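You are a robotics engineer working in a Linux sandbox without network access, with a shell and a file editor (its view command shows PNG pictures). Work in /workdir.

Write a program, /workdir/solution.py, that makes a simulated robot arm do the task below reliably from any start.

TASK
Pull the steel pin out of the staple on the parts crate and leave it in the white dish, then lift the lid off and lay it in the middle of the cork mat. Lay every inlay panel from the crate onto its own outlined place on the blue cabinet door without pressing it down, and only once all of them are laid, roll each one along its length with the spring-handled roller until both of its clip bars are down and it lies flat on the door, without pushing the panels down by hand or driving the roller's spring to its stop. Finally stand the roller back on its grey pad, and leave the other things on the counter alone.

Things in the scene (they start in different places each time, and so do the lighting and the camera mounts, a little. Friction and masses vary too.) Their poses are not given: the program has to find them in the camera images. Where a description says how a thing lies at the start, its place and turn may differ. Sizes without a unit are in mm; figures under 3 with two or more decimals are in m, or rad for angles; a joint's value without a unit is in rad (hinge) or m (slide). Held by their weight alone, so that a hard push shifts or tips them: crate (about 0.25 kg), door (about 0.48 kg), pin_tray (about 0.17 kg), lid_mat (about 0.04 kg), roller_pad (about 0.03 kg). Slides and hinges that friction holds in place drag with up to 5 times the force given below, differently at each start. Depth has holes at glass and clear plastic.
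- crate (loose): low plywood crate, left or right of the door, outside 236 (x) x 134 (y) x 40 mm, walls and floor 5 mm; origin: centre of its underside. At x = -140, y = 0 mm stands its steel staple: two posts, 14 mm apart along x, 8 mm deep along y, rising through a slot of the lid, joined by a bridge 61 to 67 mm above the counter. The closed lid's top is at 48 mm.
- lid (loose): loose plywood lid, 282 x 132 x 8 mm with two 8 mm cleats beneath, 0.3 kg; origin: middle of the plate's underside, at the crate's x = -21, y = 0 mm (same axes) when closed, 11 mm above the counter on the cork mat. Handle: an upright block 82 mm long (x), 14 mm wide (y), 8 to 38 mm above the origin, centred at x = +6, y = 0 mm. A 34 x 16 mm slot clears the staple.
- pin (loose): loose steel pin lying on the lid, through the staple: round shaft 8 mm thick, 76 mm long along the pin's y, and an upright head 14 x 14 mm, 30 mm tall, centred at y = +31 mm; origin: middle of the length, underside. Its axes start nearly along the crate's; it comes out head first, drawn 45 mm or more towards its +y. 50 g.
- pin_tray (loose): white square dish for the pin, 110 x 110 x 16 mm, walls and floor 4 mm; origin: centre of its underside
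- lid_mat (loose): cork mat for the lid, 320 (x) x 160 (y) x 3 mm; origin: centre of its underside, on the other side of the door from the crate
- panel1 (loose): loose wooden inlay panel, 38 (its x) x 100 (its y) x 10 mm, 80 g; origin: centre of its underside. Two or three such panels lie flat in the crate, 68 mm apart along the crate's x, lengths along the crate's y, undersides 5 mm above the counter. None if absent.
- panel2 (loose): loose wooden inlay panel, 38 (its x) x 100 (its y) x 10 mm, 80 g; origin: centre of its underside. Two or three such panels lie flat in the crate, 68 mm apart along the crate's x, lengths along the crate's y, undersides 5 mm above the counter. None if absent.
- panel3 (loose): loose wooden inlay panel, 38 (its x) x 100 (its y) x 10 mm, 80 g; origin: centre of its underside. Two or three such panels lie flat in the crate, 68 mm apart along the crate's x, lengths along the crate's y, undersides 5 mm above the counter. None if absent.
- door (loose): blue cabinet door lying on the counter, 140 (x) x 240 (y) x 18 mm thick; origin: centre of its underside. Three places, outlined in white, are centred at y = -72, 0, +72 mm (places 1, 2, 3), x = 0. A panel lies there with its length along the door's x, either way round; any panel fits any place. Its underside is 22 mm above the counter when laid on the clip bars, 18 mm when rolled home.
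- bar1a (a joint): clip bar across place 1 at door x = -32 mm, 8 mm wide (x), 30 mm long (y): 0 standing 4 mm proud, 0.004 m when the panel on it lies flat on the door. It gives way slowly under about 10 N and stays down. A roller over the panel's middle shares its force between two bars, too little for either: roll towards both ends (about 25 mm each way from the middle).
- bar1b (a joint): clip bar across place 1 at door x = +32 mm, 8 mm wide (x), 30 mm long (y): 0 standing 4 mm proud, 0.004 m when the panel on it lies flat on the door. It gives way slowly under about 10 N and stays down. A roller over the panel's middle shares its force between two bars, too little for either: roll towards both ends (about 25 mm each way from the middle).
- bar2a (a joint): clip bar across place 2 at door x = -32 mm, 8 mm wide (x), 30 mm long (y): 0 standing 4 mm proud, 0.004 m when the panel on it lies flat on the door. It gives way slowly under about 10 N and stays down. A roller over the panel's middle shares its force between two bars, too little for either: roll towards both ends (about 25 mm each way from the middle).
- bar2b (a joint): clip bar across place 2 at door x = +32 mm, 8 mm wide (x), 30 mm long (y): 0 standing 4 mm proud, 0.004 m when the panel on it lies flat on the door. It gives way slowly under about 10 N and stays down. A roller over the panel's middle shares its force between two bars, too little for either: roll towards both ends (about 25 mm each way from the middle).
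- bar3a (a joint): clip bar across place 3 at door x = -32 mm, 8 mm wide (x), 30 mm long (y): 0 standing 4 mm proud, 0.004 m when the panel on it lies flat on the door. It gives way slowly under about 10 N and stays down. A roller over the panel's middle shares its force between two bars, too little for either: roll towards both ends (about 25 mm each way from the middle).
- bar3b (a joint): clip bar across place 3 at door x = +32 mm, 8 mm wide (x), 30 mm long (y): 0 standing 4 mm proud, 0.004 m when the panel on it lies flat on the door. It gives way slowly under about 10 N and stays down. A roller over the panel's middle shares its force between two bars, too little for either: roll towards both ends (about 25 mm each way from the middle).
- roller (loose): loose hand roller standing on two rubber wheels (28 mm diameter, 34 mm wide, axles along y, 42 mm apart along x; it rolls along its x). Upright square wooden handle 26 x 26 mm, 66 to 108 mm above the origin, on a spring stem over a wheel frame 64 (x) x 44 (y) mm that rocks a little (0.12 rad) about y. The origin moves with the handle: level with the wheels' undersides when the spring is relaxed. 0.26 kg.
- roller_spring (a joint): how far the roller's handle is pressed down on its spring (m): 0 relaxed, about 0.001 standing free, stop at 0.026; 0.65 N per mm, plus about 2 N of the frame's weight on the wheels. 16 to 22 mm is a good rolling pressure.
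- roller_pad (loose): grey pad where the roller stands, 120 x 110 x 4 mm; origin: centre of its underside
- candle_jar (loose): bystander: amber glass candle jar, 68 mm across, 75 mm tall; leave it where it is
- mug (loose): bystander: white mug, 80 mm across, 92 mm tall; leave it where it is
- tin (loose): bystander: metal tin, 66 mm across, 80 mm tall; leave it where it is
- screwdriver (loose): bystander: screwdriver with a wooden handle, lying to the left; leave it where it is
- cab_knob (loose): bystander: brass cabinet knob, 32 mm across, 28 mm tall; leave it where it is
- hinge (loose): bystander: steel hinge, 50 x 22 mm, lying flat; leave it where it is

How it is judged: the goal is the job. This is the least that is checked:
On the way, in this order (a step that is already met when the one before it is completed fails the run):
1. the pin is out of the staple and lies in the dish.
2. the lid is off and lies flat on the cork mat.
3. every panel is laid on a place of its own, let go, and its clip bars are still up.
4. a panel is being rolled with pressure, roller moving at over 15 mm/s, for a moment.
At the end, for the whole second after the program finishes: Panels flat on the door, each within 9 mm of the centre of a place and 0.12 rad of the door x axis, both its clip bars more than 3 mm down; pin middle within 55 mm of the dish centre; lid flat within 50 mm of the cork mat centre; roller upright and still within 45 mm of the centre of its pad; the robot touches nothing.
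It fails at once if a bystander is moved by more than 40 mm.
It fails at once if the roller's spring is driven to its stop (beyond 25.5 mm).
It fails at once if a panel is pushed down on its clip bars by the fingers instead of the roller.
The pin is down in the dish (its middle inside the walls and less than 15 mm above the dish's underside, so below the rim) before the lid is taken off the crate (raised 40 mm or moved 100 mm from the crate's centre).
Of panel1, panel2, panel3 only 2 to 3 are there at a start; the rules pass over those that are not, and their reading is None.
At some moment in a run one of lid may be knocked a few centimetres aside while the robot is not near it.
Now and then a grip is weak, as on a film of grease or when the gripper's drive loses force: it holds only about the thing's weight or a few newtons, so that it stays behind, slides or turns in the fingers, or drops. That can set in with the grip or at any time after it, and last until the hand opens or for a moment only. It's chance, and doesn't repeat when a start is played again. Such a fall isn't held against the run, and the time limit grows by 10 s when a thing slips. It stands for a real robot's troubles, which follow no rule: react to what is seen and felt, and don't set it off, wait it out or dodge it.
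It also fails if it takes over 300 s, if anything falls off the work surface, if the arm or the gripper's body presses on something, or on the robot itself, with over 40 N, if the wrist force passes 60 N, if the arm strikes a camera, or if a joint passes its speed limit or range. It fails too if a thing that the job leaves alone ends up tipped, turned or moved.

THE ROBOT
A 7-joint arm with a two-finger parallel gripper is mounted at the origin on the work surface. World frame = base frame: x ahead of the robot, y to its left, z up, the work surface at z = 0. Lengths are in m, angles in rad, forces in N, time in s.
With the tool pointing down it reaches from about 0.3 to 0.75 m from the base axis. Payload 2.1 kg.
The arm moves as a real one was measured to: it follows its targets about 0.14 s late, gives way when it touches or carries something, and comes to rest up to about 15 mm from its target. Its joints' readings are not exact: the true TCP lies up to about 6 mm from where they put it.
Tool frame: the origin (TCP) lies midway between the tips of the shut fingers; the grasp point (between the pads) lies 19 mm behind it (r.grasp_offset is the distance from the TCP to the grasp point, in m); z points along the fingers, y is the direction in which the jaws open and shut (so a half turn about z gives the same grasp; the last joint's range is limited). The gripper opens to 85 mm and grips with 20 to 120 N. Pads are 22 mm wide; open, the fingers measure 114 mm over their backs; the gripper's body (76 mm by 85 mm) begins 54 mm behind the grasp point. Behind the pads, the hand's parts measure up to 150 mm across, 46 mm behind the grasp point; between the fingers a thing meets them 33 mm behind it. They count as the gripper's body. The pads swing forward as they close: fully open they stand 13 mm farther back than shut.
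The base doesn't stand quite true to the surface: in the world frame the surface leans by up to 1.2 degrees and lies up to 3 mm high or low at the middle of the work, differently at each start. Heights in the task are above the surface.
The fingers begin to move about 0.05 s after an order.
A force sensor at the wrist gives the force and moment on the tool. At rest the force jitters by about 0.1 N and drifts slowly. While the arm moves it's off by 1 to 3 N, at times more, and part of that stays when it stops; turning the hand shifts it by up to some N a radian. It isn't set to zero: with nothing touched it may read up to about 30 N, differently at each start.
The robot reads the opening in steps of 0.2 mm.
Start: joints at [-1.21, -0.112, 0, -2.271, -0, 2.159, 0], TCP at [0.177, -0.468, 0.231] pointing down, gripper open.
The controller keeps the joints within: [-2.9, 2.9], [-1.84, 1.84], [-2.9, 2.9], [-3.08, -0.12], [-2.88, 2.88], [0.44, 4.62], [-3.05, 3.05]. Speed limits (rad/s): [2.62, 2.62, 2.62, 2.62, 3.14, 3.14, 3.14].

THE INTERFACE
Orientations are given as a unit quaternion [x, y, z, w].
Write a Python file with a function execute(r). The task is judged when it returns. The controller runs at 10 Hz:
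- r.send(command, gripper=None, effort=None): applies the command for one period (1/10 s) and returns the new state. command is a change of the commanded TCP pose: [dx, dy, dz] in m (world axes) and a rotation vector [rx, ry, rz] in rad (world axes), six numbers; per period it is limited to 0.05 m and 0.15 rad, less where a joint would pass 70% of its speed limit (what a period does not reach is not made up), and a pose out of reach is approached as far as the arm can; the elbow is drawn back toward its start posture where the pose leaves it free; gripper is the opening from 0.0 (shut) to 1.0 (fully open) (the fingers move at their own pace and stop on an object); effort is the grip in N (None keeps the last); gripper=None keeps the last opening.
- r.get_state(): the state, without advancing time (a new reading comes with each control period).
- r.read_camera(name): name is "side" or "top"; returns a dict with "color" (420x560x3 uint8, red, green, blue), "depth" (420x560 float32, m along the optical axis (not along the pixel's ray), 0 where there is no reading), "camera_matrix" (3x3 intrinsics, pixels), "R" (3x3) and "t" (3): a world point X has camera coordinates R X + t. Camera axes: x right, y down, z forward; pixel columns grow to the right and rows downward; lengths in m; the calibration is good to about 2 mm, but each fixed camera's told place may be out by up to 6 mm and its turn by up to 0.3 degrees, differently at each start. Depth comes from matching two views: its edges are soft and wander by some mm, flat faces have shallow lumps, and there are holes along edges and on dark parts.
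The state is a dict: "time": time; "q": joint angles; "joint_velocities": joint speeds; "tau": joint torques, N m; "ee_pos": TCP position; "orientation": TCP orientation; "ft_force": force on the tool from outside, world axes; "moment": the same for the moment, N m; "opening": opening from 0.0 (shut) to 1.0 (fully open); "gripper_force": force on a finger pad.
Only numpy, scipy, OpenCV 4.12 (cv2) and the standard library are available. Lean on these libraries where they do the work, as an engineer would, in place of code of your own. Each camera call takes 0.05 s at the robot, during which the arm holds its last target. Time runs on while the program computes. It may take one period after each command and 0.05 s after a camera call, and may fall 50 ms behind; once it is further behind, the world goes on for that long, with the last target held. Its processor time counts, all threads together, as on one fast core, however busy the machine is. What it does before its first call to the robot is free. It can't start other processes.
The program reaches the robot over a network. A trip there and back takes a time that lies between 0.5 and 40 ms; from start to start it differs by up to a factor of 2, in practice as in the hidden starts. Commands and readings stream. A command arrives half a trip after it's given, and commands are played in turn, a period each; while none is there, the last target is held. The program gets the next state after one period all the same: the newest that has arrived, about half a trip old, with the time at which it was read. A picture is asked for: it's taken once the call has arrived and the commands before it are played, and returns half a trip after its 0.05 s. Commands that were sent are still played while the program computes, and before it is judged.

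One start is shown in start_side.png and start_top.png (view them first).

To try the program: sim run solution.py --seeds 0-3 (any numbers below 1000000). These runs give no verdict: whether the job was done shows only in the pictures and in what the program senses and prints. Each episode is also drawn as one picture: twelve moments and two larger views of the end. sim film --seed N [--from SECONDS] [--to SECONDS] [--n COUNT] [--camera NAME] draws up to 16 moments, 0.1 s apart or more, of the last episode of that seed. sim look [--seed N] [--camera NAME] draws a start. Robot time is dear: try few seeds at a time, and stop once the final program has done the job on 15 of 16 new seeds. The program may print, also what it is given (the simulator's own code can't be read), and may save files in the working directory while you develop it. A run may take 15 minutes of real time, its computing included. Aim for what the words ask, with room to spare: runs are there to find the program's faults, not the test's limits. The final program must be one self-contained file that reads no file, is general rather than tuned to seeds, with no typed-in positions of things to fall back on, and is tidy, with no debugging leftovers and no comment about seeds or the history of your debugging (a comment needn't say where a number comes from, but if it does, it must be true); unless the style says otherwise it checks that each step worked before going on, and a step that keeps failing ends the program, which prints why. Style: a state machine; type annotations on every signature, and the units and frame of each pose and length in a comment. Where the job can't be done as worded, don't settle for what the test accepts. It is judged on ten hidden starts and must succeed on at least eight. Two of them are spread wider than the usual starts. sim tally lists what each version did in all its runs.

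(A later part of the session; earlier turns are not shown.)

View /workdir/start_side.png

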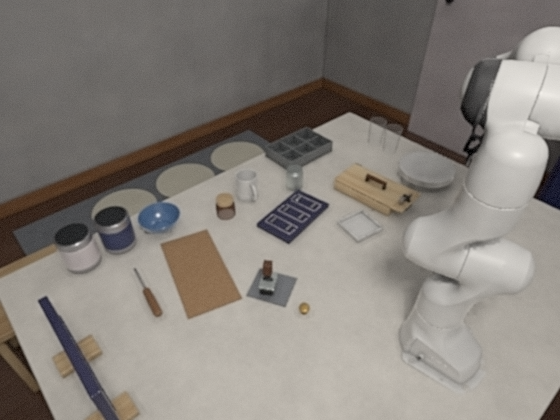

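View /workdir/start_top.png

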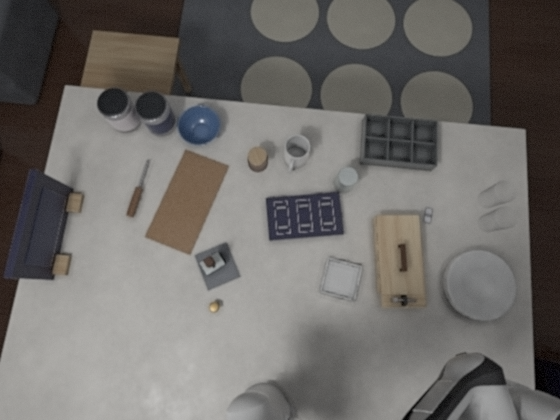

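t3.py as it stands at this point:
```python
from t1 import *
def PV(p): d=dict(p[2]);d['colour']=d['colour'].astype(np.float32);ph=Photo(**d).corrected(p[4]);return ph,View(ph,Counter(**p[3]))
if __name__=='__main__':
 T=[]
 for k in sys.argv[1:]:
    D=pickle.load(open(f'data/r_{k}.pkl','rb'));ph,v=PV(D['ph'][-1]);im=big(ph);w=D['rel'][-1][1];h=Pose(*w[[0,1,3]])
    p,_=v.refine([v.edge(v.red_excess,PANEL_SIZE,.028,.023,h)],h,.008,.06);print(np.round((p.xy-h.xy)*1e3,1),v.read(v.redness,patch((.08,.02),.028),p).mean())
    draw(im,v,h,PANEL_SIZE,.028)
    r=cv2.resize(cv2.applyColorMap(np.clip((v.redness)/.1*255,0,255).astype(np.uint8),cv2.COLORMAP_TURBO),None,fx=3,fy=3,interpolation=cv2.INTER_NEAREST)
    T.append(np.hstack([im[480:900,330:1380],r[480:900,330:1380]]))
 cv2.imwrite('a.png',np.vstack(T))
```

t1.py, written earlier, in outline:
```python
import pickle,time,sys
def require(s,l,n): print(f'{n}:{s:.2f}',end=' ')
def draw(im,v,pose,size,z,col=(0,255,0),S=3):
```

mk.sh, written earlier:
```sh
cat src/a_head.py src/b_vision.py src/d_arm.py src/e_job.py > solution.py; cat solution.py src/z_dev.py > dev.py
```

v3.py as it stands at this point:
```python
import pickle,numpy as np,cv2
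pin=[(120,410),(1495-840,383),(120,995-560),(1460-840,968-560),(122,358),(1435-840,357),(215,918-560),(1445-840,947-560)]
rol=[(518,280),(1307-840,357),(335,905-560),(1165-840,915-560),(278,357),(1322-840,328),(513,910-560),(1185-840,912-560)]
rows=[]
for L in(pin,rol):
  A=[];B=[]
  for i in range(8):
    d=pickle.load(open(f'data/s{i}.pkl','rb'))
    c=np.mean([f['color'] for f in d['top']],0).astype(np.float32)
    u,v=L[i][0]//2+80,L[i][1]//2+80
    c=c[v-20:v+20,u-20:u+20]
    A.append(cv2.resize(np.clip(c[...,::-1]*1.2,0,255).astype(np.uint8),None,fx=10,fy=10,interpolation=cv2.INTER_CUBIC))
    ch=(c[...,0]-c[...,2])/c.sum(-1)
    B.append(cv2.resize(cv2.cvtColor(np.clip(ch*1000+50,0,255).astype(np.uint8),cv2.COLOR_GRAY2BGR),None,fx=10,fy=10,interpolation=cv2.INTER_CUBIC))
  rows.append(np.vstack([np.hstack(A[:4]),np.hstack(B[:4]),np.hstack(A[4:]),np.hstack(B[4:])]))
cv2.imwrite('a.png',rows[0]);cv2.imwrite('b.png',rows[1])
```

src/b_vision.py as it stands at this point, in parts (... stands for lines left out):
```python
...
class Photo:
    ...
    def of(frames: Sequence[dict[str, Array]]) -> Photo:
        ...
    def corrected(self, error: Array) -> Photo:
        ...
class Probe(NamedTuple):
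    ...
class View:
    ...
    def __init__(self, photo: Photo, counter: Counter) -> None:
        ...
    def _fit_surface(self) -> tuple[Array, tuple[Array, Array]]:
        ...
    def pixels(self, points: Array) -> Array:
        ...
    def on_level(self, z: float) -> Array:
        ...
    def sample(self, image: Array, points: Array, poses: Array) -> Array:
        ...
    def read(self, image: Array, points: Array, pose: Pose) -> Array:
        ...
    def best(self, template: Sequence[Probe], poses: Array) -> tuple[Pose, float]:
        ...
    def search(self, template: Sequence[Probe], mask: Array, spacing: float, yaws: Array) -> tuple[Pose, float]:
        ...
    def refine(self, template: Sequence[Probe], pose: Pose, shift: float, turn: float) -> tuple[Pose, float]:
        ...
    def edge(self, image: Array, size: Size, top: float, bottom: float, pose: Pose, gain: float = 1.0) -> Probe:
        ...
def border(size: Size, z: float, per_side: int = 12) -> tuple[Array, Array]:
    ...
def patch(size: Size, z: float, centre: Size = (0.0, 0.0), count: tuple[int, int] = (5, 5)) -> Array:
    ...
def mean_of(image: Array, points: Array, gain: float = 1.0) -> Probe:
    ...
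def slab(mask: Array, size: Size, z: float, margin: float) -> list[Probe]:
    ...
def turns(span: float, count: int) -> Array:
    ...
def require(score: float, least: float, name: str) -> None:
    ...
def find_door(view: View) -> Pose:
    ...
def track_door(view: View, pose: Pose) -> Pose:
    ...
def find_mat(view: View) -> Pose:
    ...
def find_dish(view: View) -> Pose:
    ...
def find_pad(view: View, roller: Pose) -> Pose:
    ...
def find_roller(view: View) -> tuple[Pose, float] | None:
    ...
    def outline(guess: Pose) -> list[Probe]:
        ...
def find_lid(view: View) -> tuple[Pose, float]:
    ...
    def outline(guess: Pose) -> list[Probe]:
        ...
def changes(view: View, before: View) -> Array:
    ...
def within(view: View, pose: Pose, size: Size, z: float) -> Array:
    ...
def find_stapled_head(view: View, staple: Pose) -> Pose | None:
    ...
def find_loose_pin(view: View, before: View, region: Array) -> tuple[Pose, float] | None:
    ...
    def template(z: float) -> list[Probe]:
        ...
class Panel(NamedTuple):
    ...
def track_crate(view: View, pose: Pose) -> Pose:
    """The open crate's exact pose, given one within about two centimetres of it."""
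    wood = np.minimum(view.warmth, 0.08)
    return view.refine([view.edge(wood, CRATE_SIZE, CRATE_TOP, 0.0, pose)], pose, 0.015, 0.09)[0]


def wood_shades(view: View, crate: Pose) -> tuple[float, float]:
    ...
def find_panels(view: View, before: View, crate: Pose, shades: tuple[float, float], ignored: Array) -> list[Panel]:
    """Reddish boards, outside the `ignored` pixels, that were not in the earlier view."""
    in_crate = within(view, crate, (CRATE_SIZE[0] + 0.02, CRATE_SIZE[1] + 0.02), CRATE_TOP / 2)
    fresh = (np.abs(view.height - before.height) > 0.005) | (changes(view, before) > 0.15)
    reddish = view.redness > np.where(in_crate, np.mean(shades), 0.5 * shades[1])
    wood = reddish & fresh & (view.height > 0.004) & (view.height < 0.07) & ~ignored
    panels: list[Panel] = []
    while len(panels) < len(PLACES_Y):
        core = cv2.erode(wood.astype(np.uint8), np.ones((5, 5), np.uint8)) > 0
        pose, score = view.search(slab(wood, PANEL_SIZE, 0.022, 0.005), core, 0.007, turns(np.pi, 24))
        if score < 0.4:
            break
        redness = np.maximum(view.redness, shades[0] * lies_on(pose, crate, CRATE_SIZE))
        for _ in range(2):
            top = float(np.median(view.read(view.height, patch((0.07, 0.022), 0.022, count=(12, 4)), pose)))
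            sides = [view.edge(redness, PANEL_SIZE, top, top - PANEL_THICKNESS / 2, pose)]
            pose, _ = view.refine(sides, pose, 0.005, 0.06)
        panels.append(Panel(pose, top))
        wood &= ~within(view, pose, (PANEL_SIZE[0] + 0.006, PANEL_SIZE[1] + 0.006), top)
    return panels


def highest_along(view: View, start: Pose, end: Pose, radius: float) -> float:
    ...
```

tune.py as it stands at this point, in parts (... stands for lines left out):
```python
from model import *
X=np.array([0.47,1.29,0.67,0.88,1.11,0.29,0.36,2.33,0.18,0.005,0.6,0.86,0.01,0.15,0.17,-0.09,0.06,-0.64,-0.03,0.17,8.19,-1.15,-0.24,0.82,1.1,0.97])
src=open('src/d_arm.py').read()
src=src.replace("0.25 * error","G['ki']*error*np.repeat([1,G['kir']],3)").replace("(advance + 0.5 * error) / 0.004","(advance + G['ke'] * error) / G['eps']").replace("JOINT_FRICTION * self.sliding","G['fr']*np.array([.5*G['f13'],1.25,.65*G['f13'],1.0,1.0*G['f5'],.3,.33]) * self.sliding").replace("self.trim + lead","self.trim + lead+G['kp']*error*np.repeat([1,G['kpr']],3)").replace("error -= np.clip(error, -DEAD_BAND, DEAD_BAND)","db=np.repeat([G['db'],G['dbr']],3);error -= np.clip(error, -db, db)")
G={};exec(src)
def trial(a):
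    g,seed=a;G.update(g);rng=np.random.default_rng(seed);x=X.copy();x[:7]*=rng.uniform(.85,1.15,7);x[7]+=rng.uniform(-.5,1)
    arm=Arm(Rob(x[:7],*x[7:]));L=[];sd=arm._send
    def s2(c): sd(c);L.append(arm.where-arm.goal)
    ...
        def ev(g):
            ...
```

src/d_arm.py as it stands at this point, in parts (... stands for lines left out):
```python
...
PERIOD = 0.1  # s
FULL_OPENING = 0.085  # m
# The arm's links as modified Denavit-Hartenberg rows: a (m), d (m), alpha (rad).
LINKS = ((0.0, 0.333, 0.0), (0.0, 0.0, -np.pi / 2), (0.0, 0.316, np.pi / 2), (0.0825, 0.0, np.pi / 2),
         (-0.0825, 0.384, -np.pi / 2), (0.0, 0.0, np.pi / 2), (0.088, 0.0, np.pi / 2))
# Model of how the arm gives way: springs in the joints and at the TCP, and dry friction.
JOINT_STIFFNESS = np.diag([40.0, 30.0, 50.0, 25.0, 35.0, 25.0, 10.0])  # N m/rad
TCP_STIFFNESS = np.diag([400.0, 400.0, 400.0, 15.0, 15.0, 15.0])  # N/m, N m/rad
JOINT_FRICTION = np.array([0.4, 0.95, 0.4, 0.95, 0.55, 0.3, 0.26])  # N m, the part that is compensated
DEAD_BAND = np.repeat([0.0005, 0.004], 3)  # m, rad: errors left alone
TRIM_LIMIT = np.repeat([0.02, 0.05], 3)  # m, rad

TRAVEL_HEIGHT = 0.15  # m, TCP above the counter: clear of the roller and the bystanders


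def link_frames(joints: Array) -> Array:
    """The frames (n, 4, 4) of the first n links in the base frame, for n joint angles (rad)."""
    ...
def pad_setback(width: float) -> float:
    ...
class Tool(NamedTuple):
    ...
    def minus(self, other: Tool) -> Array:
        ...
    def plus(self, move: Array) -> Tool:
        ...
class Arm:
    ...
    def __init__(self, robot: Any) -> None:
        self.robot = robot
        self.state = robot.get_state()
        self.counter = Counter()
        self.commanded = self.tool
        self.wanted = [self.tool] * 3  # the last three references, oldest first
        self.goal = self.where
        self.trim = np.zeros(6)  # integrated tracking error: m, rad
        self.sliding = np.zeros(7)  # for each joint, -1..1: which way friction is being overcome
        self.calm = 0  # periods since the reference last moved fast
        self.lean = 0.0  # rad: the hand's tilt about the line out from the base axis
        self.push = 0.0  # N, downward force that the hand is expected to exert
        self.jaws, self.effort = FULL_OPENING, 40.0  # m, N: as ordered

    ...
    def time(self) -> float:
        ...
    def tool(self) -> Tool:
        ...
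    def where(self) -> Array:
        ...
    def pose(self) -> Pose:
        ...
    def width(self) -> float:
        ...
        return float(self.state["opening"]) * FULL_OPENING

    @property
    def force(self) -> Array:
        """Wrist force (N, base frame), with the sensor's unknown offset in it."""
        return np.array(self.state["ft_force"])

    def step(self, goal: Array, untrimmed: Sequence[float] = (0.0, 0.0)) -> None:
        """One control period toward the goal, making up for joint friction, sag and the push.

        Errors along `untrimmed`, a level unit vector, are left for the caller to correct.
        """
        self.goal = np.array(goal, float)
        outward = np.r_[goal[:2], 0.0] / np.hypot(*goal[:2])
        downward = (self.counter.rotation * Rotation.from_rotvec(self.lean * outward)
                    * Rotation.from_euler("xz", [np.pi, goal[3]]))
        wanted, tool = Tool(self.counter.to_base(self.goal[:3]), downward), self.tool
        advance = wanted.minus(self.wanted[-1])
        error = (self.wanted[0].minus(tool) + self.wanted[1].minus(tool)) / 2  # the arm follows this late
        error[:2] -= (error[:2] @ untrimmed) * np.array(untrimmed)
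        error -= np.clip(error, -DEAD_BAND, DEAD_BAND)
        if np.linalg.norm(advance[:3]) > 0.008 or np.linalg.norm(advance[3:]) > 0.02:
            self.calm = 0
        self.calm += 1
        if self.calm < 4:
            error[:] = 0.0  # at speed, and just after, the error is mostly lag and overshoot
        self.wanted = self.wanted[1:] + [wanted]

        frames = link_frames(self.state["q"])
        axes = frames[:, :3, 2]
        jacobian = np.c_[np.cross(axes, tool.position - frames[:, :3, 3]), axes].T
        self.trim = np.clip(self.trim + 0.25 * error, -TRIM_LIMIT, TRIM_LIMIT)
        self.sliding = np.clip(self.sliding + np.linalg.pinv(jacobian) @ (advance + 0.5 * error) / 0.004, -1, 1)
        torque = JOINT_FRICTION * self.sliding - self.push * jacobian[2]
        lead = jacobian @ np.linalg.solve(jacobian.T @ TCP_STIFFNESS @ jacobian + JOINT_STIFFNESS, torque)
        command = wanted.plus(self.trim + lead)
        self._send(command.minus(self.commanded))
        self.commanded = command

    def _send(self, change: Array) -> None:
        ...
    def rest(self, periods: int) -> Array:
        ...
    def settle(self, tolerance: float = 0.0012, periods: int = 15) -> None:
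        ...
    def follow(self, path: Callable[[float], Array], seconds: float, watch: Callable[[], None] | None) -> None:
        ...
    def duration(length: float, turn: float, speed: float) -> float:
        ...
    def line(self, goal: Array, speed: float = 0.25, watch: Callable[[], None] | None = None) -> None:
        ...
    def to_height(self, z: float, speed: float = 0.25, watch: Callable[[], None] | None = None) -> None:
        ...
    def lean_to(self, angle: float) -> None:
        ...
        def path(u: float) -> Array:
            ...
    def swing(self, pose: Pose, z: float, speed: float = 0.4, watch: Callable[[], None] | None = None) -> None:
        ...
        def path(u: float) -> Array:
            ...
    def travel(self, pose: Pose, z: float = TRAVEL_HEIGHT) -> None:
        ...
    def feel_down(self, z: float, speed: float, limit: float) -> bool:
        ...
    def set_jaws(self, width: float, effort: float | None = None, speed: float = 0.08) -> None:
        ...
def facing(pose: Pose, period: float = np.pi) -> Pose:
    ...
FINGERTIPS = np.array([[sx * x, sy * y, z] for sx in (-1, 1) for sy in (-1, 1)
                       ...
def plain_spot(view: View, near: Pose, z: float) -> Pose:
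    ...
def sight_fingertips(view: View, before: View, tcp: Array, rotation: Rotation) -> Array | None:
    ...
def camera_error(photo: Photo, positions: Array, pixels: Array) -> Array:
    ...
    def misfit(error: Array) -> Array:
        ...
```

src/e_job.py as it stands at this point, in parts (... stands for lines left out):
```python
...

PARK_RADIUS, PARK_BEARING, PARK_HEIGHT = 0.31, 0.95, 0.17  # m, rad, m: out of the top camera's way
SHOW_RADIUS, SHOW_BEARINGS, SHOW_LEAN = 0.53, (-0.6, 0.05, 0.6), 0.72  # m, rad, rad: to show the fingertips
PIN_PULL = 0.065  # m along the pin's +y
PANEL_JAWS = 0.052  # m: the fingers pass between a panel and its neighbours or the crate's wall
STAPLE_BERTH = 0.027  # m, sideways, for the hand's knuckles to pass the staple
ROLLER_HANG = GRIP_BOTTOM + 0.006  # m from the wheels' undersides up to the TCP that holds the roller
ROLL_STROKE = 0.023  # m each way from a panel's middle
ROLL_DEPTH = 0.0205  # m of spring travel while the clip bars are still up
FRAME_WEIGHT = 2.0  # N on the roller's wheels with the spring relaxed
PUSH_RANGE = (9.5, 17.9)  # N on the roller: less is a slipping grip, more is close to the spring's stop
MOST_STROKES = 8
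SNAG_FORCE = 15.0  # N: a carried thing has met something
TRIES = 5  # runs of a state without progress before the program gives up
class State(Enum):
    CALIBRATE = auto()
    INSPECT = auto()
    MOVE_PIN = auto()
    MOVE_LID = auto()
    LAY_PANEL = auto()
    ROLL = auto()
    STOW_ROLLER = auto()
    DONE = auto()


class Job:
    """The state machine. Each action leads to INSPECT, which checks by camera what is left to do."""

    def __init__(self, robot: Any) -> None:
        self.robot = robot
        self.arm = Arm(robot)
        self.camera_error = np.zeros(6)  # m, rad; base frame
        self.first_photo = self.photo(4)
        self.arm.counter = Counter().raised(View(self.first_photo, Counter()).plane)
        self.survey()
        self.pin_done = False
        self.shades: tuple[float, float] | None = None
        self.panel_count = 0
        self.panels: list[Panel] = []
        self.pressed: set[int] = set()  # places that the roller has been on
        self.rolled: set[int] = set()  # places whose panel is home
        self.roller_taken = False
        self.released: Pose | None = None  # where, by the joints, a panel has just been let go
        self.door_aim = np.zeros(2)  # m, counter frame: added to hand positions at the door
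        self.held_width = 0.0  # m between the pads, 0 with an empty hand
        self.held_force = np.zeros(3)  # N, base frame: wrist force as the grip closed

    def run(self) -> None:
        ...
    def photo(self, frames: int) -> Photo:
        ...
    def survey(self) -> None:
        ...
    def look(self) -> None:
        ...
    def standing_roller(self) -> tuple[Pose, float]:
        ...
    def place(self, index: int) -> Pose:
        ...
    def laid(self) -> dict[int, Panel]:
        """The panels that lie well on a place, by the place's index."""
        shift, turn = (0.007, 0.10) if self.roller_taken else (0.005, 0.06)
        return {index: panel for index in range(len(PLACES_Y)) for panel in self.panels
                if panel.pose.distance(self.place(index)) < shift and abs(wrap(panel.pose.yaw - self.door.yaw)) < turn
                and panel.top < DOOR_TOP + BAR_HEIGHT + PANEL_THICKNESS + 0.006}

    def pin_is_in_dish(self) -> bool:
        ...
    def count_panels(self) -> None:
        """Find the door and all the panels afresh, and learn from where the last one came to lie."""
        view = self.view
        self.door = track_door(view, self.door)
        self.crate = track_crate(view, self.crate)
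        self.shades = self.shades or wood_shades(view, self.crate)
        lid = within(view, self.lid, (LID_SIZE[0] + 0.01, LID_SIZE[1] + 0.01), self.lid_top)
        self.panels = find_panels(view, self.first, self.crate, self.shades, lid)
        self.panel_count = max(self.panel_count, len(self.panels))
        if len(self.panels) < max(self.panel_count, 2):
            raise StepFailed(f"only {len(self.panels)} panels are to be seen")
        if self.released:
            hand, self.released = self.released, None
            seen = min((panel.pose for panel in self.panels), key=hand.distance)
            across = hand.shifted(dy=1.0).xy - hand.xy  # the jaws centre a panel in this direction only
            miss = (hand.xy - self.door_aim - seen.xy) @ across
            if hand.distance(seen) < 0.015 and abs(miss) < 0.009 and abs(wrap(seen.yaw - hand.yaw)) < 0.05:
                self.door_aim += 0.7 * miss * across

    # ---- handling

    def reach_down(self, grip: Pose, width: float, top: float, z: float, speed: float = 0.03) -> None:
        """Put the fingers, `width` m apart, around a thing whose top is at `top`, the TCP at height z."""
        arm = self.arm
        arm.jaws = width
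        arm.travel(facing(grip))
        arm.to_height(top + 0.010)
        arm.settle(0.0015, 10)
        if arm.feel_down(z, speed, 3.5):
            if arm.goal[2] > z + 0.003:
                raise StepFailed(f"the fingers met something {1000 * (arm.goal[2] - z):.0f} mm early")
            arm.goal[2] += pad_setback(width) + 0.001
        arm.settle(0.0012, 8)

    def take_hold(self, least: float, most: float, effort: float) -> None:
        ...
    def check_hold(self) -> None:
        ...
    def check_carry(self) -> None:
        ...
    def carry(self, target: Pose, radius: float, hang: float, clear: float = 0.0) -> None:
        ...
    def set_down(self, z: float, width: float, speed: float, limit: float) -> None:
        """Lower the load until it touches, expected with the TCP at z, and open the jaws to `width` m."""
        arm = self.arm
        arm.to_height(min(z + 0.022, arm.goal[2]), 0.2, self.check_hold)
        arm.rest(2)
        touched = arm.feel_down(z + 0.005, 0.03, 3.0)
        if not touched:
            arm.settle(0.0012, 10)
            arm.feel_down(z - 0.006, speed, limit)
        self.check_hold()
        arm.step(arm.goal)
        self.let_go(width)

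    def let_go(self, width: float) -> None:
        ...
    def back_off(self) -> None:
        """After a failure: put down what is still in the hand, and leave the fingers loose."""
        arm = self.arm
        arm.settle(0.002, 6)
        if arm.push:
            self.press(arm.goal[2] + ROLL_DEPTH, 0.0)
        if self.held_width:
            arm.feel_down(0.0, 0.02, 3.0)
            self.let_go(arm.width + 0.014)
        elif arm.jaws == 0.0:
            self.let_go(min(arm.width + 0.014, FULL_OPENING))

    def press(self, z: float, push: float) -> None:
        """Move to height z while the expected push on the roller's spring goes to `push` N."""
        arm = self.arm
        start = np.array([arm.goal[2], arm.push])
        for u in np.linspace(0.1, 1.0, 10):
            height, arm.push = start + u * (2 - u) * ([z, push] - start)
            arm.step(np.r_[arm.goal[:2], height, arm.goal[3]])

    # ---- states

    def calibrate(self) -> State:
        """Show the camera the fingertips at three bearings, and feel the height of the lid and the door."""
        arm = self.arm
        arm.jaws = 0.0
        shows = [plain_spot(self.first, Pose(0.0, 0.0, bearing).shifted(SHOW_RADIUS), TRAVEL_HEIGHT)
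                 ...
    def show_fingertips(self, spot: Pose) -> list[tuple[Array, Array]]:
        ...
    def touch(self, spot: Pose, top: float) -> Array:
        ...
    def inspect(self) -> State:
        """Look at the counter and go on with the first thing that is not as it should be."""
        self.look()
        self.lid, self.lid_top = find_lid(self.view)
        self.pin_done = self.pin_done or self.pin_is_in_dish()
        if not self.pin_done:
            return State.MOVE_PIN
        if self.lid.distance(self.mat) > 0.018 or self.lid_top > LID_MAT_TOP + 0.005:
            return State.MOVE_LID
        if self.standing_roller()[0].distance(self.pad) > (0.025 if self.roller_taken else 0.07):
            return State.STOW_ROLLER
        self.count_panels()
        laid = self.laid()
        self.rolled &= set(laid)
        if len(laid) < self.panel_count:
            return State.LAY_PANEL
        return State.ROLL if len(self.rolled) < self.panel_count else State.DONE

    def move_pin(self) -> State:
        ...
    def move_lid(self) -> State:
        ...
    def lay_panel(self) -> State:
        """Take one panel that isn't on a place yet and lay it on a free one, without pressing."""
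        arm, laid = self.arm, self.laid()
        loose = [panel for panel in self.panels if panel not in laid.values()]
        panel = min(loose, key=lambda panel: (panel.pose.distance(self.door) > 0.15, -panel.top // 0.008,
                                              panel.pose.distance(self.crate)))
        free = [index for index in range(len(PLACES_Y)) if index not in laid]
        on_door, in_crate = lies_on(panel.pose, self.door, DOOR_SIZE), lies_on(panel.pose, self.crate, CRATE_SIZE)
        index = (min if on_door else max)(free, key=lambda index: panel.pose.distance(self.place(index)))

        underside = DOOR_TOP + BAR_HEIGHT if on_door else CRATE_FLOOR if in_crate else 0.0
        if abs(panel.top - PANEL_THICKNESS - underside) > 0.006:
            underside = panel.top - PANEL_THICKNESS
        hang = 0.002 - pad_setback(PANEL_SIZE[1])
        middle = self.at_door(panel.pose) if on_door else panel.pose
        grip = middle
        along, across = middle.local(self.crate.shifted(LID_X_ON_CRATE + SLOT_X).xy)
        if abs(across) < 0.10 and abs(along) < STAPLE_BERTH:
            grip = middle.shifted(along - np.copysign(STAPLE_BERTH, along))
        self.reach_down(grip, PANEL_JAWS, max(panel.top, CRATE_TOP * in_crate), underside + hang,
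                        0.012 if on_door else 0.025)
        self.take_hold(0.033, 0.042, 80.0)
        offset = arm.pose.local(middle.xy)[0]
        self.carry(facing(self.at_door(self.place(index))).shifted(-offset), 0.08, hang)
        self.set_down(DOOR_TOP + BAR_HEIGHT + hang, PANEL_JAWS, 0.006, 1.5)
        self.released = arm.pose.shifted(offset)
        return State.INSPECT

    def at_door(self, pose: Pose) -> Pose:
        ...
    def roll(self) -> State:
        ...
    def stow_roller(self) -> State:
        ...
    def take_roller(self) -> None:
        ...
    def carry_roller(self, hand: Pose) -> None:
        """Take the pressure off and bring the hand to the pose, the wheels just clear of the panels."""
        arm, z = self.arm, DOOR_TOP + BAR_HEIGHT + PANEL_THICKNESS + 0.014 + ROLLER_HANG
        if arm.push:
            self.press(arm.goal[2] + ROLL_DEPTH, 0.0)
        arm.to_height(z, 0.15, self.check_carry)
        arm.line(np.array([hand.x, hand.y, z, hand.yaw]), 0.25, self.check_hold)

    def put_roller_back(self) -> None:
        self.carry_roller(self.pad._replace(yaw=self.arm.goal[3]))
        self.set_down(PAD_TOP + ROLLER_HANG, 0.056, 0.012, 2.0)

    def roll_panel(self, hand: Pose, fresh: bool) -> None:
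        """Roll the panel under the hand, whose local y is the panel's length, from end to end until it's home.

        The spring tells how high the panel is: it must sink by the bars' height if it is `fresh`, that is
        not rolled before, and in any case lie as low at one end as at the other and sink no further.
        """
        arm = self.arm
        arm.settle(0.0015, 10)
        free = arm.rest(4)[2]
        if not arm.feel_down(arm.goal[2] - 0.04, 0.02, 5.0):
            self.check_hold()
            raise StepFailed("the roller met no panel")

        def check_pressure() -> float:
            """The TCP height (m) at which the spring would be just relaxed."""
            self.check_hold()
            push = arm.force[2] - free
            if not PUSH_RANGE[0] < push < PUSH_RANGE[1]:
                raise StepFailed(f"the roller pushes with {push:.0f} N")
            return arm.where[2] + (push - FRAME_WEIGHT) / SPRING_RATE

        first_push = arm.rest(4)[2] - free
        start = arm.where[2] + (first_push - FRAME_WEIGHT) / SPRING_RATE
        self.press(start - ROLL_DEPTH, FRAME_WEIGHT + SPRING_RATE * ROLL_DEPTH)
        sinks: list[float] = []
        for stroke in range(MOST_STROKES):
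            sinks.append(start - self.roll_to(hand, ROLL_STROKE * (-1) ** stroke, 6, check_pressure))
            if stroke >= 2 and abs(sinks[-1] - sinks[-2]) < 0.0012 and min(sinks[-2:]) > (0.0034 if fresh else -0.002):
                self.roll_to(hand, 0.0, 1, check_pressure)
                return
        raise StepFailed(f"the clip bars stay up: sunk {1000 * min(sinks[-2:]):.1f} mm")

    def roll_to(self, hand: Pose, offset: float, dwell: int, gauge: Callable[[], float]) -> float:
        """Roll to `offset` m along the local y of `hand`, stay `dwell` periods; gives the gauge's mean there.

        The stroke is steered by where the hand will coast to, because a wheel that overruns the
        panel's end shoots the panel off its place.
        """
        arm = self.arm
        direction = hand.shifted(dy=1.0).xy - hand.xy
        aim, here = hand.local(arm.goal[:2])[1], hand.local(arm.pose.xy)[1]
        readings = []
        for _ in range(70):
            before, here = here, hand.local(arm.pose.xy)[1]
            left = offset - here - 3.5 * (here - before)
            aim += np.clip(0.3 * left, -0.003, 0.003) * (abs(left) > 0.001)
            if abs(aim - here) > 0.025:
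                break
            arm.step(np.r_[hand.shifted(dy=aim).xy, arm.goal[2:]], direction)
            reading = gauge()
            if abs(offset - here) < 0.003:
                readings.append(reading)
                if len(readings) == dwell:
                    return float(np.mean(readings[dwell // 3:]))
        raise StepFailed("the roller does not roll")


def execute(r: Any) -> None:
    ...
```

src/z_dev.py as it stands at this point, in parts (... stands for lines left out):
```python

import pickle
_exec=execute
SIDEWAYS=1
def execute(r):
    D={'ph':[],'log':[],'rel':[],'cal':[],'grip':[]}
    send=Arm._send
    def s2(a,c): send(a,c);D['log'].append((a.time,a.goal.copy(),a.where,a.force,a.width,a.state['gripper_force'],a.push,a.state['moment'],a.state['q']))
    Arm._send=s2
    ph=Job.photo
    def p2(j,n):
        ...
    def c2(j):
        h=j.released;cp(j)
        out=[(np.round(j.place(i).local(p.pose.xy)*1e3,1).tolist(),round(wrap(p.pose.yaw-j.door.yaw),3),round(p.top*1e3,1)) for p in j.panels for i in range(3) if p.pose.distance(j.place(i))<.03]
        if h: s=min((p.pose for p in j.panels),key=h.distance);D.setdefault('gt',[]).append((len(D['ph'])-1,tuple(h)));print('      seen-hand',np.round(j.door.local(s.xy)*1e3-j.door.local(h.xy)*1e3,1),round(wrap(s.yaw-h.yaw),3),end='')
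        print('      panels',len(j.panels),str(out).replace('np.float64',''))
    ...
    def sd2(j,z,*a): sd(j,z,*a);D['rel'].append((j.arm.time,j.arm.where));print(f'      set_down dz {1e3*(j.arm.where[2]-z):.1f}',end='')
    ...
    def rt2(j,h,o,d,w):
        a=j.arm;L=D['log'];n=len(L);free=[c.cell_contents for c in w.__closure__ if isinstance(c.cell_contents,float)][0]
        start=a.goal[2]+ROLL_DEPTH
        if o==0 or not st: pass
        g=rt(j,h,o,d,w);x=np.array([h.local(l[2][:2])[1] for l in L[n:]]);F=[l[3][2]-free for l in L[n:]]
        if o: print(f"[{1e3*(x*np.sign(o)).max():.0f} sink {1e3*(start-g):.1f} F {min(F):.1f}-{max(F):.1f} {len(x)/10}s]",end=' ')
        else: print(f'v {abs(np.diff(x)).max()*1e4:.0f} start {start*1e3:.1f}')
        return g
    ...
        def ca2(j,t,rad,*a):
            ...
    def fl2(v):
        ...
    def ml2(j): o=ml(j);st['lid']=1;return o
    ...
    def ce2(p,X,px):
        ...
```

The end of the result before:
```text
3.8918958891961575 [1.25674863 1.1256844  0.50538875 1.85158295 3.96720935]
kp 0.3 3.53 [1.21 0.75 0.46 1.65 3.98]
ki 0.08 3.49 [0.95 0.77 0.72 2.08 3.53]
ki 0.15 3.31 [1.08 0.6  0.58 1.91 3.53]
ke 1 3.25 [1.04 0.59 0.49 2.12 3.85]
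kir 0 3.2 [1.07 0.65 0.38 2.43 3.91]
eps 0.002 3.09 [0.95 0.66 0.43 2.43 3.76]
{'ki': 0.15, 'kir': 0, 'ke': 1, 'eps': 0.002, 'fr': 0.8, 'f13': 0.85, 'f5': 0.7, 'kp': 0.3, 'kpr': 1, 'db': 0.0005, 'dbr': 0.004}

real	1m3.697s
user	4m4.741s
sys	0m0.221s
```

```bash
cd /workdir; cat > t5.py <<'E'
from t3 import *
import t1,glob
t1.require=lambda *a:None
A=[]
for fn in sorted(glob.glob('data/r_*')):
    D=pickle.load(open(fn,'rb'));last=D['ph'][-1];p0=list(D['ph'][0]);p0[3:5]=last[3:5];_,v0=PV(p0)
    crate=find_lid(v0)[0].shifted(.021);L=D['log'];sh=None
    for t,w in D['rel']:
        k=max(i for i,l in enumerate(L) if l[0]<t-.8)
        if not .033<L[k][4]<.042: continue
        while L[k][4]<.045:k-=1
        g=Pose(*L[k+5][2][[0,1,3]]);h=Pose(*w[[0,1,3]])
        if g.distance(crate)>.12: continue
        va=PV([p for p in D['ph'] if p[0]<L[k][0]][-1])[1];vb=PV([p for p in D['ph'] if p[0]>t][0])[1]
        crate=track_crate(va,crate);sh=sh or wood_shades(va,crate);lid,top=find_lid(va);ig=within(va,lid,(.29,.14),top)
        a=min(find_panels(va,v0,crate,sh,ig),key=lambda p:g.distance(p.pose));b=min(find_panels(vb,v0,crate,sh,ig),key=lambda p:h.distance(p.pose))
        def reg(v,p,lo,top):
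            im=np.clip(v.redness,lo,lo+.8*(sh[1]-lo));return v.refine([mean_of(im,patch(PANEL_SIZE,top-.002,count=(40,16)))],p.pose,.006,.08)[0]
        a2=reg(va,a,sh[0],.015);b2=reg(vb,b,0,.032)
        true=g.shifted(h.local(b.pose.xy)[0]);sg=np.sign(np.sin(g.yaw)*np.sign(g.y))
        r=[sg*true.local(a.pose.xy)[0],sg*true.local(a2.xy)[0],g.local(a.pose.xy)[1],*b.pose.local(b2.xy),wrap(b.pose.yaw-h.yaw),wrap(b2.yaw-h.yaw)];A.append(r)
        print(fn[7:],round(g.y,2),np.round(np.array(r)*1e3,1))
print(np.round(np.mean(A,0)*1e3,1),np.round(np.std(A,0)*1e3,1))
E
python3 t5.py
```

```text
-0.00658.pkl 0.25 [-3.3 -3.1  1.8 -0.5 -0.5 -9.8 -4.4]
-0.00658.pkl 0.29 [ -3.5  -3.5   0.5   0.2   0.2  -2.2 -10.2]
-0.02935.pkl 0.38 [-2.6 -1.9  0.7  0.3 -2.  14.7 26.7]
-0.02935.pkl 0.37 [-3.8 -4.1  0.7 -1.   0.  -5.9 10.1]
-0.03568.pkl -0.33 [  1.1   0.9  -0.7  -0.5   1.7 -17.6   6.4]
-0.03568.pkl -0.3 [ 0.5  0.2 -1.5 -0.9  0.  24.8 26.1]
-0.03568.pkl -0.34 [ 1.4  0.9 -1.  -1.8  0.2 13.5  9.5]
0.01606.pkl -0.32 [ 7.5  5.5 -0.7 -0.4  0.1 44.3 20.3]
0.01606.pkl -0.32 [ 7.4  7.8 -1.3 -0.   0.3 -4.3 -1.6]
0.01606.pkl -0.32 [ 5.5  5.3 -1.1 -0.3  0.3  7.   5.7]
0.01706.pkl 0.38 [-1.1 -0.2  0.1 -1.2  0.1  5.4 -3.9]
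0.01706.pkl 0.37 [ 0.6  0.   1.5  0.2  0.6 -3.2  6.1]
0.01706.pkl 0.36 [  1.1   0.4   1.7  -0.6  -0.6 -22.2 -15.6]
0.04059.pkl -0.35 [-2.5 -0.2 -1.4 -0.3 -0.  48.6 35.2]
0.04059.pkl -0.37 [-0.4 -0.7 -0.2 -0.5  0.6 20.6  3.2]
0.04059.pkl -0.38 [ -0.8  -1.6   0.2   0.2   0.2 -20.7 -14.1]
0.06549.pkl 0.4 [-0.4 -1.3  1.2  0.   0.   8.9  3.6]
0.06549.pkl 0.41 [-1.1 -2.2  1.2 -0.6 -0.3 -6.8 -6.8]
0.06712.pkl -0.33 [ 11.6   4.8  -0.6  -0.2   1.3 -27.7 -18.4]
0.06712.pkl -0.32 [ 7.8  3.7 -0.6  0.3  0.2 26.4  7.7]
[ 1.3  0.5  0.  -0.4  0.1  4.7  4.3] [ 4.3  3.2  1.1  0.5  0.7 20.5 14.2]
```

```bash
cd /workdir; cat > t6.py <<'E'
from t1 import *
import t1
t1.require=lambda *a:None
for i in range(8):
    d=pickle.load(open(f'data/s{i}.pkl','rb'));ph=Photo.of(d['top']);v=View(ph,Counter());v=View(ph,Counter().raised(v.plane));m=find_mat(v)
    f=lambda im,g:v.refine([v.edge(im,MAT_SIZE,.003,0,m,g)],m,.004,.02)[0]
    Y=(ph.colour@[.299,.587,.114]).astype(np.float32)
    print(np.round((f(v.redness,1).xy-f(Y,-1).xy)*1e3,1),np.round((f(v.warmth,1).xy-f(Y,-1).xy)*1e3,1))
E
python3 t6.py
```

```text
[0.3 0.5] [0.3 0.3]
[0.1 0.9] [0.3 0.7]
[0.8 0.4] [0.  0.3]
[0.9 0.2] [0.5 0.6]
[-0.1  0.1] [ 0.3 -0.1]
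[-0.3  0.1] [ 0.3 -0.1]
[ 0.4 -0.3] [0.5 0.4]
[1.1 0.5] [0.  0.3]
```

```bash
cd /workdir; python3 - <<'E'
s=open('src/b_vision.py').read()
s=s.replace('''    wood = np.minimum(view.warmth, 0.08)
    return view.refine([view.edge(wood, CRATE_SIZE, CRATE_TOP, 0.0, pose)], pose, 0.015, 0.09)[0]''','''    wood = mean_of(np.minimum(view.warmth, 0.08), patch(CRATE_SIZE, CRATE_TOP / 2, count=(48, 28)))
    return view.refine([wood], pose, 0.015, 0.09)[0]''')
a=s.index("        redness = np.maximum(view.redness, shades[0]");b=s.index("        panels.append(Panel")
s=s[:a]+'''        redness = np.clip(view.redness, shades[0] * lies_on(pose, crate, CRATE_SIZE), 0.2 * shades[0] + 0.8 * shades[1])
        for _ in range(2):
            top = float(np.median(view.read(view.height, patch((0.07, 0.022), 0.022, count=(12, 4)), pose)))
            face = mean_of(redness, patch(PANEL_SIZE, top - 0.002, count=(40, 16)))
            pose, _ = view.refine([face], pose, 0.005, 0.06)
'''+s[b:]
open('src/b_vision.py','w').write(s)

s=open('src/d_arm.py').read()
s=s.replace("[0.4, 0.95, 0.4, 0.95, 0.55, 0.3, 0.26]","[0.35, 1.0, 0.45, 0.85, 0.55, 0.26, 0.26]")
s=s.replace("TRIM_LIMIT =","TRIM_GAIN = np.repeat([0.15, 0.08], 3)  # share of the error that is integrated each period\nTRIM_LIMIT =")
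s=s.replace('''    def step(self, goal: Array, untrimmed: Sequence[float] = (0.0, 0.0)) -> None:
        """One control period toward the goal, making up for joint friction, sag and the push.

        Errors along `untrimmed`, a level unit vector, are left for the caller to correct.
        """''','''    def step(self, goal: Array) -> None:
        """One control period toward the goal, making up for joint friction, sag and the push."""''')
s=s.replace('''        error[:2] -= (error[:2] @ untrimmed) * np.array(untrimmed)
''','''        if self.on_wheels:
            error *= [0, 0, 1, 0, 0, 0]  # any other correction would build up and then drag the panel
''')
s=s.replace("        self.lean = 0.0","        self.on_wheels = False  # the hand is pressing the roller on a panel\n        self.lean = 0.0")
s=s.replace("self.trim + 0.25 * error","self.trim + TRIM_GAIN * error").replace("(advance + 0.5 * error) / 0.004","(advance + 0.7 * error) / 0.003").replace("self.trim + lead)","self.trim + 0.3 * error + lead)")
open('src/d_arm.py','w').write(s)

s=open('src/e_job.py').read()
a=s.index("    def press(");b=s.index("    # ---- states")
s=s[:a]+'''    def work_spring(self, z: float, seconds: float) -> None:
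        """Move the hand to height z, the expected push following the roller's spring."""
        arm = self.arm
        start, push = arm.goal, arm.push

        def path(u: float) -> Array:
            arm.push = max(push - SPRING_RATE * u * (z - start[2]), 0.0)
            return np.r_[start[:2], start[2] + u * (z - start[2]), start[3]]
        arm.follow(path, seconds, None)

    def lift_off(self) -> None:
        """If the roller is on a panel, raise it smartly: while it's lightly loaded it can drag the panel."""
        arm = self.arm
        if arm.on_wheels:
            arm.goal[:2] = arm.where[:2]
            self.work_spring(max(ROLLER_CARRY, arm.goal[2] + 0.03), 0.6)
            arm.push, arm.on_wheels = 0.0, False

'''+s[b:]
s=s.replace('''        arm.settle(0.002, 6)
        if arm.push:
            self.press(arm.goal[2] + ROLL_DEPTH, 0.0)
''','''        self.lift_off()
        arm.settle(0.002, 6)
''')
a=s.index("        arm, z = self.arm, DOOR_TOP + BAR");b=s.index("    def put_roller_back")
s=s[:a]+'''        self.lift_off()
        self.arm.to_height(ROLLER_CARRY, 0.15, self.check_carry)
        self.arm.line(np.array([hand.x, hand.y, ROLLER_CARRY, hand.yaw]), 0.25, self.check_hold)

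'''+s[b:]
s=s.replace("ROLL_STROKE = 0.023","ROLLER_CARRY = DOOR_TOP + BAR_HEIGHT + PANEL_THICKNESS + 0.014 + ROLLER_HANG  # m, TCP height\nROLL_STROKE = 0.025")
s=s.replace('''        arm.settle(0.0015, 10)
        free = arm.rest(4)[2]
        if not arm.feel_down(arm.goal[2] - 0.04, 0.02, 5.0):''','''        arm.settle(0.0012, 12)
        free = arm.rest(3)[2]
        arm.on_wheels = True
        if not arm.feel_down(arm.goal[2] - 0.045, 0.03, 4.5):''')
a=s.index("        first_push = ");b=s.index("    def roll_to")
s=s[:a]+'''        arm.push = arm.rest(4)[2] - free
        self.work_spring(arm.where[2] + (arm.push - FRAME_WEIGHT) / SPRING_RATE - ROLL_DEPTH, 0.9)
        start = self.roll_to(hand, 0.0, 5, check_pressure)  # over the middle neither bar gives way
        sinks: list[float] = []
        for stroke in range(MOST_STROKES):
            dwell = 14 if stroke < 2 else 8
            sinks.append(start - self.roll_to(hand, ROLL_STROKE * (-1) ** stroke, dwell, check_pressure))
            if stroke >= 3 and sinks[-1] - sinks[-3] < 0.0008 and min(sinks[-2:]) > (0.0033 if fresh else -0.002):
                return
        raise StepFailed(f"the clip bars stay up: sunk {1000 * min(sinks[-2:]):.1f} mm")

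'''+s[b:]
s=s.replace("        direction = hand.shifted(dy=1.0).xy - hand.xy\n","").replace("arm.goal[2:]], direction)","arm.goal[2:]])").replace("-0.003, 0.003) * (abs","-0.0035, 0.0035) * (abs").replace("readings[dwell // 3:]","readings[-4:]")
s=s.replace("and in any case lie as low at one end as at the other and sink no further.","and in any case all but stop sinking.")
s=s.replace("        self.rolled &= set(laid)\n","").replace("        laid = self.laid()\n        if len(laid) < self.panel_count:","        laid = set(self.laid())\n        if len(laid) < self.panel_count:").replace("State.ROLL if len(self.rolled) < self.panel_count else","State.ROLL if laid - self.rolled else")
s=s.replace("# places whose panel is home","# places whose clip bars are down")
s=s.replace("(0.007, 0.10) if self.roller_taken else (0.005, 0.06)","(0.007, 0.09) if self.roller_taken else (0.0045, 0.06)")
s=s.replace("PANEL_JAWS, 0.006, 1.5)","PANEL_JAWS, 0.006, 1.2)")
s=s.replace("arm.feel_down(z - 0.006, speed","arm.feel_down(z - 0.008, speed")
# learning
a=s.index("        if self.released:");b=s.index("    # ---- handling")
s=s[:a]+'''        if self.laying:
            self.correct_aim(self.laying)
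            self.laying = None

    def correct_aim(self, laying: Laying) -> None:
        """The jaws centre a panel across its width, so a miss that way is the hand's own at the door.

        A miss along its length was brought from where it was picked up.
        """
        expected = Pose(*(laying.released.xy - self.door_aim), laying.released.yaw)
        seen = min((panel.pose for panel in self.panels), key=expected.distance)
        along, across = 0.7 * expected.local(seen.xy)
        if expected.distance(seen) < 0.012 and abs(wrap(seen.yaw - expected.yaw)) < 0.06:
            self.door_aim -= expected.shifted(dy=across).xy - expected.xy
            if lies_on(laying.taken, self.crate, CRATE_SIZE):
                self.crate_aim += laying.taken.shifted(along).xy - laying.taken.xy

'''+s[b:]
s=s.replace("        self.released: Pose | None = None  # where, by the joints, a panel has just been let go\n","        self.laying: Laying | None = None  # the one that has yet to be inspected\n")
s=s.replace("        self.held_width = 0.0  # m between","        self.crate_aim = np.zeros(2)  # m, counter frame: added to hand positions in the crate\n        self.held_width = 0.0  # m between")
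s=s.replace("class Job:",'''class Laying(NamedTuple):
    """Where a panel's middle was by the joints when it was taken and when it was let go; the yaws are the hand's."""

    taken: Pose
    released: Pose


class Job:''')
s=s.replace("middle = self.at_door(panel.pose) if on_door else panel.pose","middle = Pose(*(panel.pose.xy + self.door_aim * on_door + self.crate_aim * in_crate), panel.pose.yaw)")
s=s.replace("        offset = arm.pose.local(middle.xy)[0]\n","        offset = arm.pose.local(middle.xy)[0]\n        taken = arm.pose.shifted(offset)\n").replace("self.released = arm.pose.shifted(offset)","self.laying = Laying(taken, arm.pose.shifted(offset))")
open('src/e_job.py','w').write(s)
s=open('src/z_dev.py').read()
s=s.replace("SIDEWAYS=1","SIDEWAYS=0").replace("h=j.released;","h=j.laying and j.laying.released;")
s=s.replace('''        start=a.goal[2]+ROLL_DEPTH
        if o==0 or not st: pass
''','').replace("sink {1e3*(start-g):.1f}","sink {1e3*(st['s']-g):.1f}").replace("else: print(f'v {abs(np.diff(x)).max()*1e4:.0f} start {start*1e3:.1f}')","else: st['s']=g;print(f'\\n      start {g*1e3:.1f} ({(a.goal[2]+ROLL_DEPTH)*1e3:.1f})',end=' ')")
open('src/z_dev.py','w').write(s)
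E
cat > t6.py <<'E'
from t1 import *
import t1
t1.require=lambda *a:None
for i in range(8):
    d=pickle.load(open(f'data/s{i}.pkl','rb'));ph=Photo.of(d['top']);v=View(ph,Counter());v=View(ph,Counter().raised(v.plane));m=find_door(v)
    P=np.concatenate([patch((.008,.03),.021,(x,y),(4,10)) for x in(-.032,.032) for y in PLACES_Y]+[border((.106,.044),.018)[0]+[0,y,0] for y in PLACES_Y])
    b=v.refine([mean_of(v.light,P)],m,.004,.02)[0];print(np.round(m.local(b.xy)*1e3,1),round(b.yaw-m.yaw,3))
E
python3 t6.py; sh mk.sh; sim run dev.py --seeds 5,7,8,9
```

```text
[1.3 3.3] -0.002
[-2.9  1.7] 0.004
[2.6 4.3] -0.005
[3.5 2.1] -0.005
[-0.1  1.1] -0.008
[2.7 2.3] 0.001
[-0.4  0.8] 0.011
[3.1 1.3] -0.015
seed 5: ran (188.12 s, 0.2 s of it while the program computed)
  peaks (forces smoothed over 0.04 s; joint_speed as a share of its limit): {'wrist_N': 13.23, 'joint_speed': 0.46}
  printed:
    cal [[0.46, -0.4], [0.51, 0.02], [0.47, 0.24]] [[0.15, -0.22], [-0.05, 0.02], [-0.11, 0.15]]
     28.2 s  next: MOVE_PIN
          set_down dz 0.3 48.1 s  next: MOVE_LID
          set_down dz 3.0      lid-hand [ 0.3 -4.4] y 0.42      panels 2 []
     67.6 s  next: LAY_PANEL
          set_down dz 2.2      seen-hand [-5.3  0.1] 0.014      panels 2 [([-3.3, -0.4], (0.01), 33.7)]
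     84.6 s  next: LAY_PANEL
          set_down dz 1.3      seen-hand [-0.7 -0.9] 0.04      panels 2 [([-2.4, -1.9], (0.054), 29.3), ([-6.7, -0.5], (0.02), 34.4)]
    103.2 s  next: LAY_PANEL
          set_down dz 1.2      seen-hand [ 2.  -1.7] 0.005      panels 2 [([-0.3, -1.4], (0.039), 30.7), ([7.4, -1.1], (-0.002), 30.4)]
    117.7 s  next: LAY_PANEL
          set_down dz 1.2      seen-hand [-0.1 -1.6] -0.011      panels 2 [([0.1, -1.6], (0.041), 29.0), ([1.2, -0.5], (-0.008), 32.6)]
    132.5 s  next: ROLL
    
          start 103.8 (103.9) [25 sink 2.7 F 13.9-16.0 2.8s] [24 sink 3.9 F 13.2-15.4 3.8s] [24 sink 4.0 F 12.4-13.9 3.2s] [24 sink 4.0 F 12.6-13.7 3.2s] 
          start 103.9 (104.4) [24 sink 2.2 F 13.9-15.9 2.8s] [24 sink 3.5 F 13.2-15.1 3.8s] [24 sink 3.7 F 12.7-13.9 3.2s] [24 sink 3.7 F 12.5-13.7 3.2s]       set_down dz 0.2      panels 2 [([-1.6, -2.0], (0.039), 26.1), ([0.1, -0.5], (-0.003), 29.3)]
    186.5 s  next: DONE
    cam [ 2.4  0.5  9.5 -1.1 -1.5  4.1] depth plane 7.5 lid 5
    roller-hand [-1.3  0.8] yaw -1.61 -0.009
    key 0.06712
seed 7: ran (190.1 s, 0.36 s of it while the program computed)
  peaks (forces smoothed over 0.04 s; joint_speed as a share of its limit): {'wrist_N': 13.98, 'joint_speed': 0.46}
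  printed:
    cal [[0.46, -0.4], [0.51, 0.03], [0.44, 0.34]] [[0.14, 0.13], [-0.06, -0.18], [-0.1, -0.0]]
     28.9 s  next: MOVE_PIN
          set_down dz -0.3 45.8 s  next: MOVE_LID
          set_down dz 0.8      lid-hand [-2.6 -0.9] y 0.28      panels 3 []
     62.8 s  next: LAY_PANEL
          set_down dz 1.1      seen-hand [-0.5 -1.5] 0.014      panels 3 [([1.6, -1.5], (0.014), 28.7)]
     80.9 s  next: LAY_PANEL
          set_down dz 0.7      seen-hand [-0.6 -0.5] 0.005      panels 3 [([-1.0, -0.9], (0.004), 30.5), ([2.0, -1.6], (0.014), 28.9)]
     99.3 s  next: LAY_PANEL
          set_down dz 0.6      seen-hand [ 1.2 -0.3] 0.014      panels 3 [([-1.0, -0.8], (0.004), 30.0), ([2.0, -1.4], (0.009), 29.0), ([1.8, -0.3], (0.014), 29.3)]
    114.7 s  next: ROLL
    
          start 101.8 (102.0) [24 sink 2.6 F 14.2-17.2 3.0s] [24 sink 3.9 F 13.2-14.8 3.8s] [24 sink 3.8 F 12.8-14.0 3.2s] [24 sink 3.9 F 12.0-13.3 3.2s] 
          start 101.9 (102.1) [24 sink 2.7 F 14.0-16.3 3.0s] [24 sink 3.8 F 13.2-15.0 3.8s] [24 sink 3.9 F 12.8-13.9 3.2s] [24 sink 4.1 F 12.1-13.5 3.2s] 
          start 102.0 (102.3) [25 sink 2.5 F 14.2-16.3 3.0s] [24 sink 4.0 F 13.2-15.1 3.8s] [24 sink 3.8 F 12.4-14.0 3.2s] [24 sink 4.1 F 12.2-13.4 3.2s]       set_down dz -0.0      panels 3 [([-1.3, -0.8], (0.003), 26.6), ([2.4, -1.0], (0.027), 23.7), ([1.7, -1.2], (0.009), 25.5)]
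    188.5 s  next: DONE
    cam [ 2.7  1.7 10.5  0.5 -1.6 -1.6] depth plane 9.6 lid 1
    roller-hand [-1.1  0.6] yaw 1.47 0.025
    key -0.03568
seed 8: ran (194.41 s, 0.23 s of it while the program computed)
  peaks (forces smoothed over 0.04 s; joint_speed as a share of its limit): {'wrist_N': 13.64, 'joint_speed': 0.48}
  printed:
    cal [[0.44, -0.37], [0.51, 0.02], [0.35, 0.28]] [[0.1, -0.26], [0.05, 0.26], [-0.16, -0.03]]
     28.5 s  next: MOVE_PIN
          set_down dz 0.1 46.6 s  next: MOVE_LID
          set_down dz 0.9      lid-hand [-2.1 -0. ] y -0.3      panels 3 []
     65.8 s  next: LAY_PANEL
          set_down dz 2.1      seen-hand [ 0.6 -2.3] 0.009      panels 3 [([3.2, -0.9], (0.018), 29.9)]
     83.3 s  next: LAY_PANEL
          set_down dz 1.2      seen-hand [-0.9 -2.9] 0.012      panels 3 [([-0.7, -0.0], (0.002), 30.5), ([2.5, -1.3], (0.009), 29.7)]
    101.7 s  next: LAY_PANEL
          set_down dz 1.3      seen-hand [ 3.  -1.3] 0.022      panels 3 [([-1.8, 0.4], (0.002), 30.4), ([2.4, -1.1], (0.014), 29.0), ([1.1, 2.2], (0.03), 31.8)]
    120.5 s  next: ROLL
    
          start 104.5 (104.9) [24 sink 1.9 F 14.4-16.4 3.1s] [24 sink 3.6 F 13.4-15.2 3.8s] [24 sink 3.7 F 12.7-14.0 3.2s] [24 sink 3.9 F 12.3-13.7 3.2s] 
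          start 104.2 (104.6) [24 sink 2.8 F 13.8-16.5 3.0s] [24 sink 3.8 F 13.0-14.8 3.8s] [24 sink 4.1 F 12.4-13.8 3.2s] [24 sink 4.1 F 11.9-13.1 3.2s] 
          start 104.0 (104.7) [25 sink 1.8 F 14.3-16.0 3.1s] [24 sink 3.5 F 12.9-14.6 3.8s] [24 sink 3.5 F 12.6-13.7 3.2s] [24 sink 4.0 F 11.8-13.2 3.2s]       set_down dz 0.4      panels 3 [([-1.5, 0.5], (-0.001), 26.4), ([1.5, 2.2], (0.021), 27.9), ([2.0, -0.7], (0.007), 25.9)]
    192.8 s  next: DONE
    cam [ 2.   2.2  5.6  0.4 -0.7  2.8] depth plane -0.7 lid 1
    roller-hand [-2.9 -0.3] yaw 1.44 -0.008
    key -0.01877
seed 9: ran (160.22 s, 0.24 s of it while the program computed)
  peaks (forces smoothed over 0.04 s; joint_speed as a share of its limit): {'wrist_N': 13.59, 'joint_speed': 0.45}
  printed:
    cal [[0.38, -0.31], [0.51, 0.04], [0.44, 0.3]] [[0.11, -0.18], [0.06, -0.01], [-0.15, 0.2]]
     29.7 s  next: MOVE_PIN
          set_down dz -0.2 47.8 s  next: MOVE_LID
          set_down dz 3.4      lid-hand [-10.2  -5. ] y 0.31      panels 2 []
     66.3 s  next: LAY_PANEL
          set_down dz 1.2      seen-hand [-3.5 -1. ] 0.007      panels 2 [([-3.0, -2.2], (0.0), 31.3)]
     84.3 s  next: LAY_PANEL
          set_down dz 1.3      seen-hand [ 2.8 -0.6] 0.008      panels 2 [([-2.9, -2.3], (-0.006), 31.0), ([2.9, -1.0], (0.007), 28.4)]
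    102.9 s  next: ROLL
    
          start 105.2 (105.8) [24 sink 2.3 F 14.1-16.5 3.0s] [25 sink 3.6 F 13.1-14.7 3.9s] [24 sink 4.0 F 12.5-14.0 3.2s] [24 sink 3.7 F 12.3-13.2 3.2s] 
          start 105.3 (105.8) [24 sink 2.8 F 13.8-16.1 3.0s] [24 sink 3.1 F 13.2-14.9 3.8s] [24 sink 3.8 F 12.7-14.4 3.2s] [24 sink 3.5 F 12.1-13.7 3.2s]       set_down dz 1.8      panels 2 [([2.1, -1.1], (0.012), 25.3), ([-4.0, -2.2], (-0.007), 27.1)]
    158.6 s  next: DONE
    cam [-2.5 -1.5  6.6 -0.9  0.8  4. ] depth plane 8.3 lid 9
    roller-hand [-1.   1.3] yaw 1.68 -0.027
    key 0.03651
seed 5 drawn, picture: /workdir/pics/film_36_5.png
seed 7 drawn, picture: /workdir/pics/film_36_7.png
seed 8 drawn, picture: /workdir/pics/film_36_8.png
seed 9 drawn, picture: /workdir/pics/film_36_9.png
4 run
```

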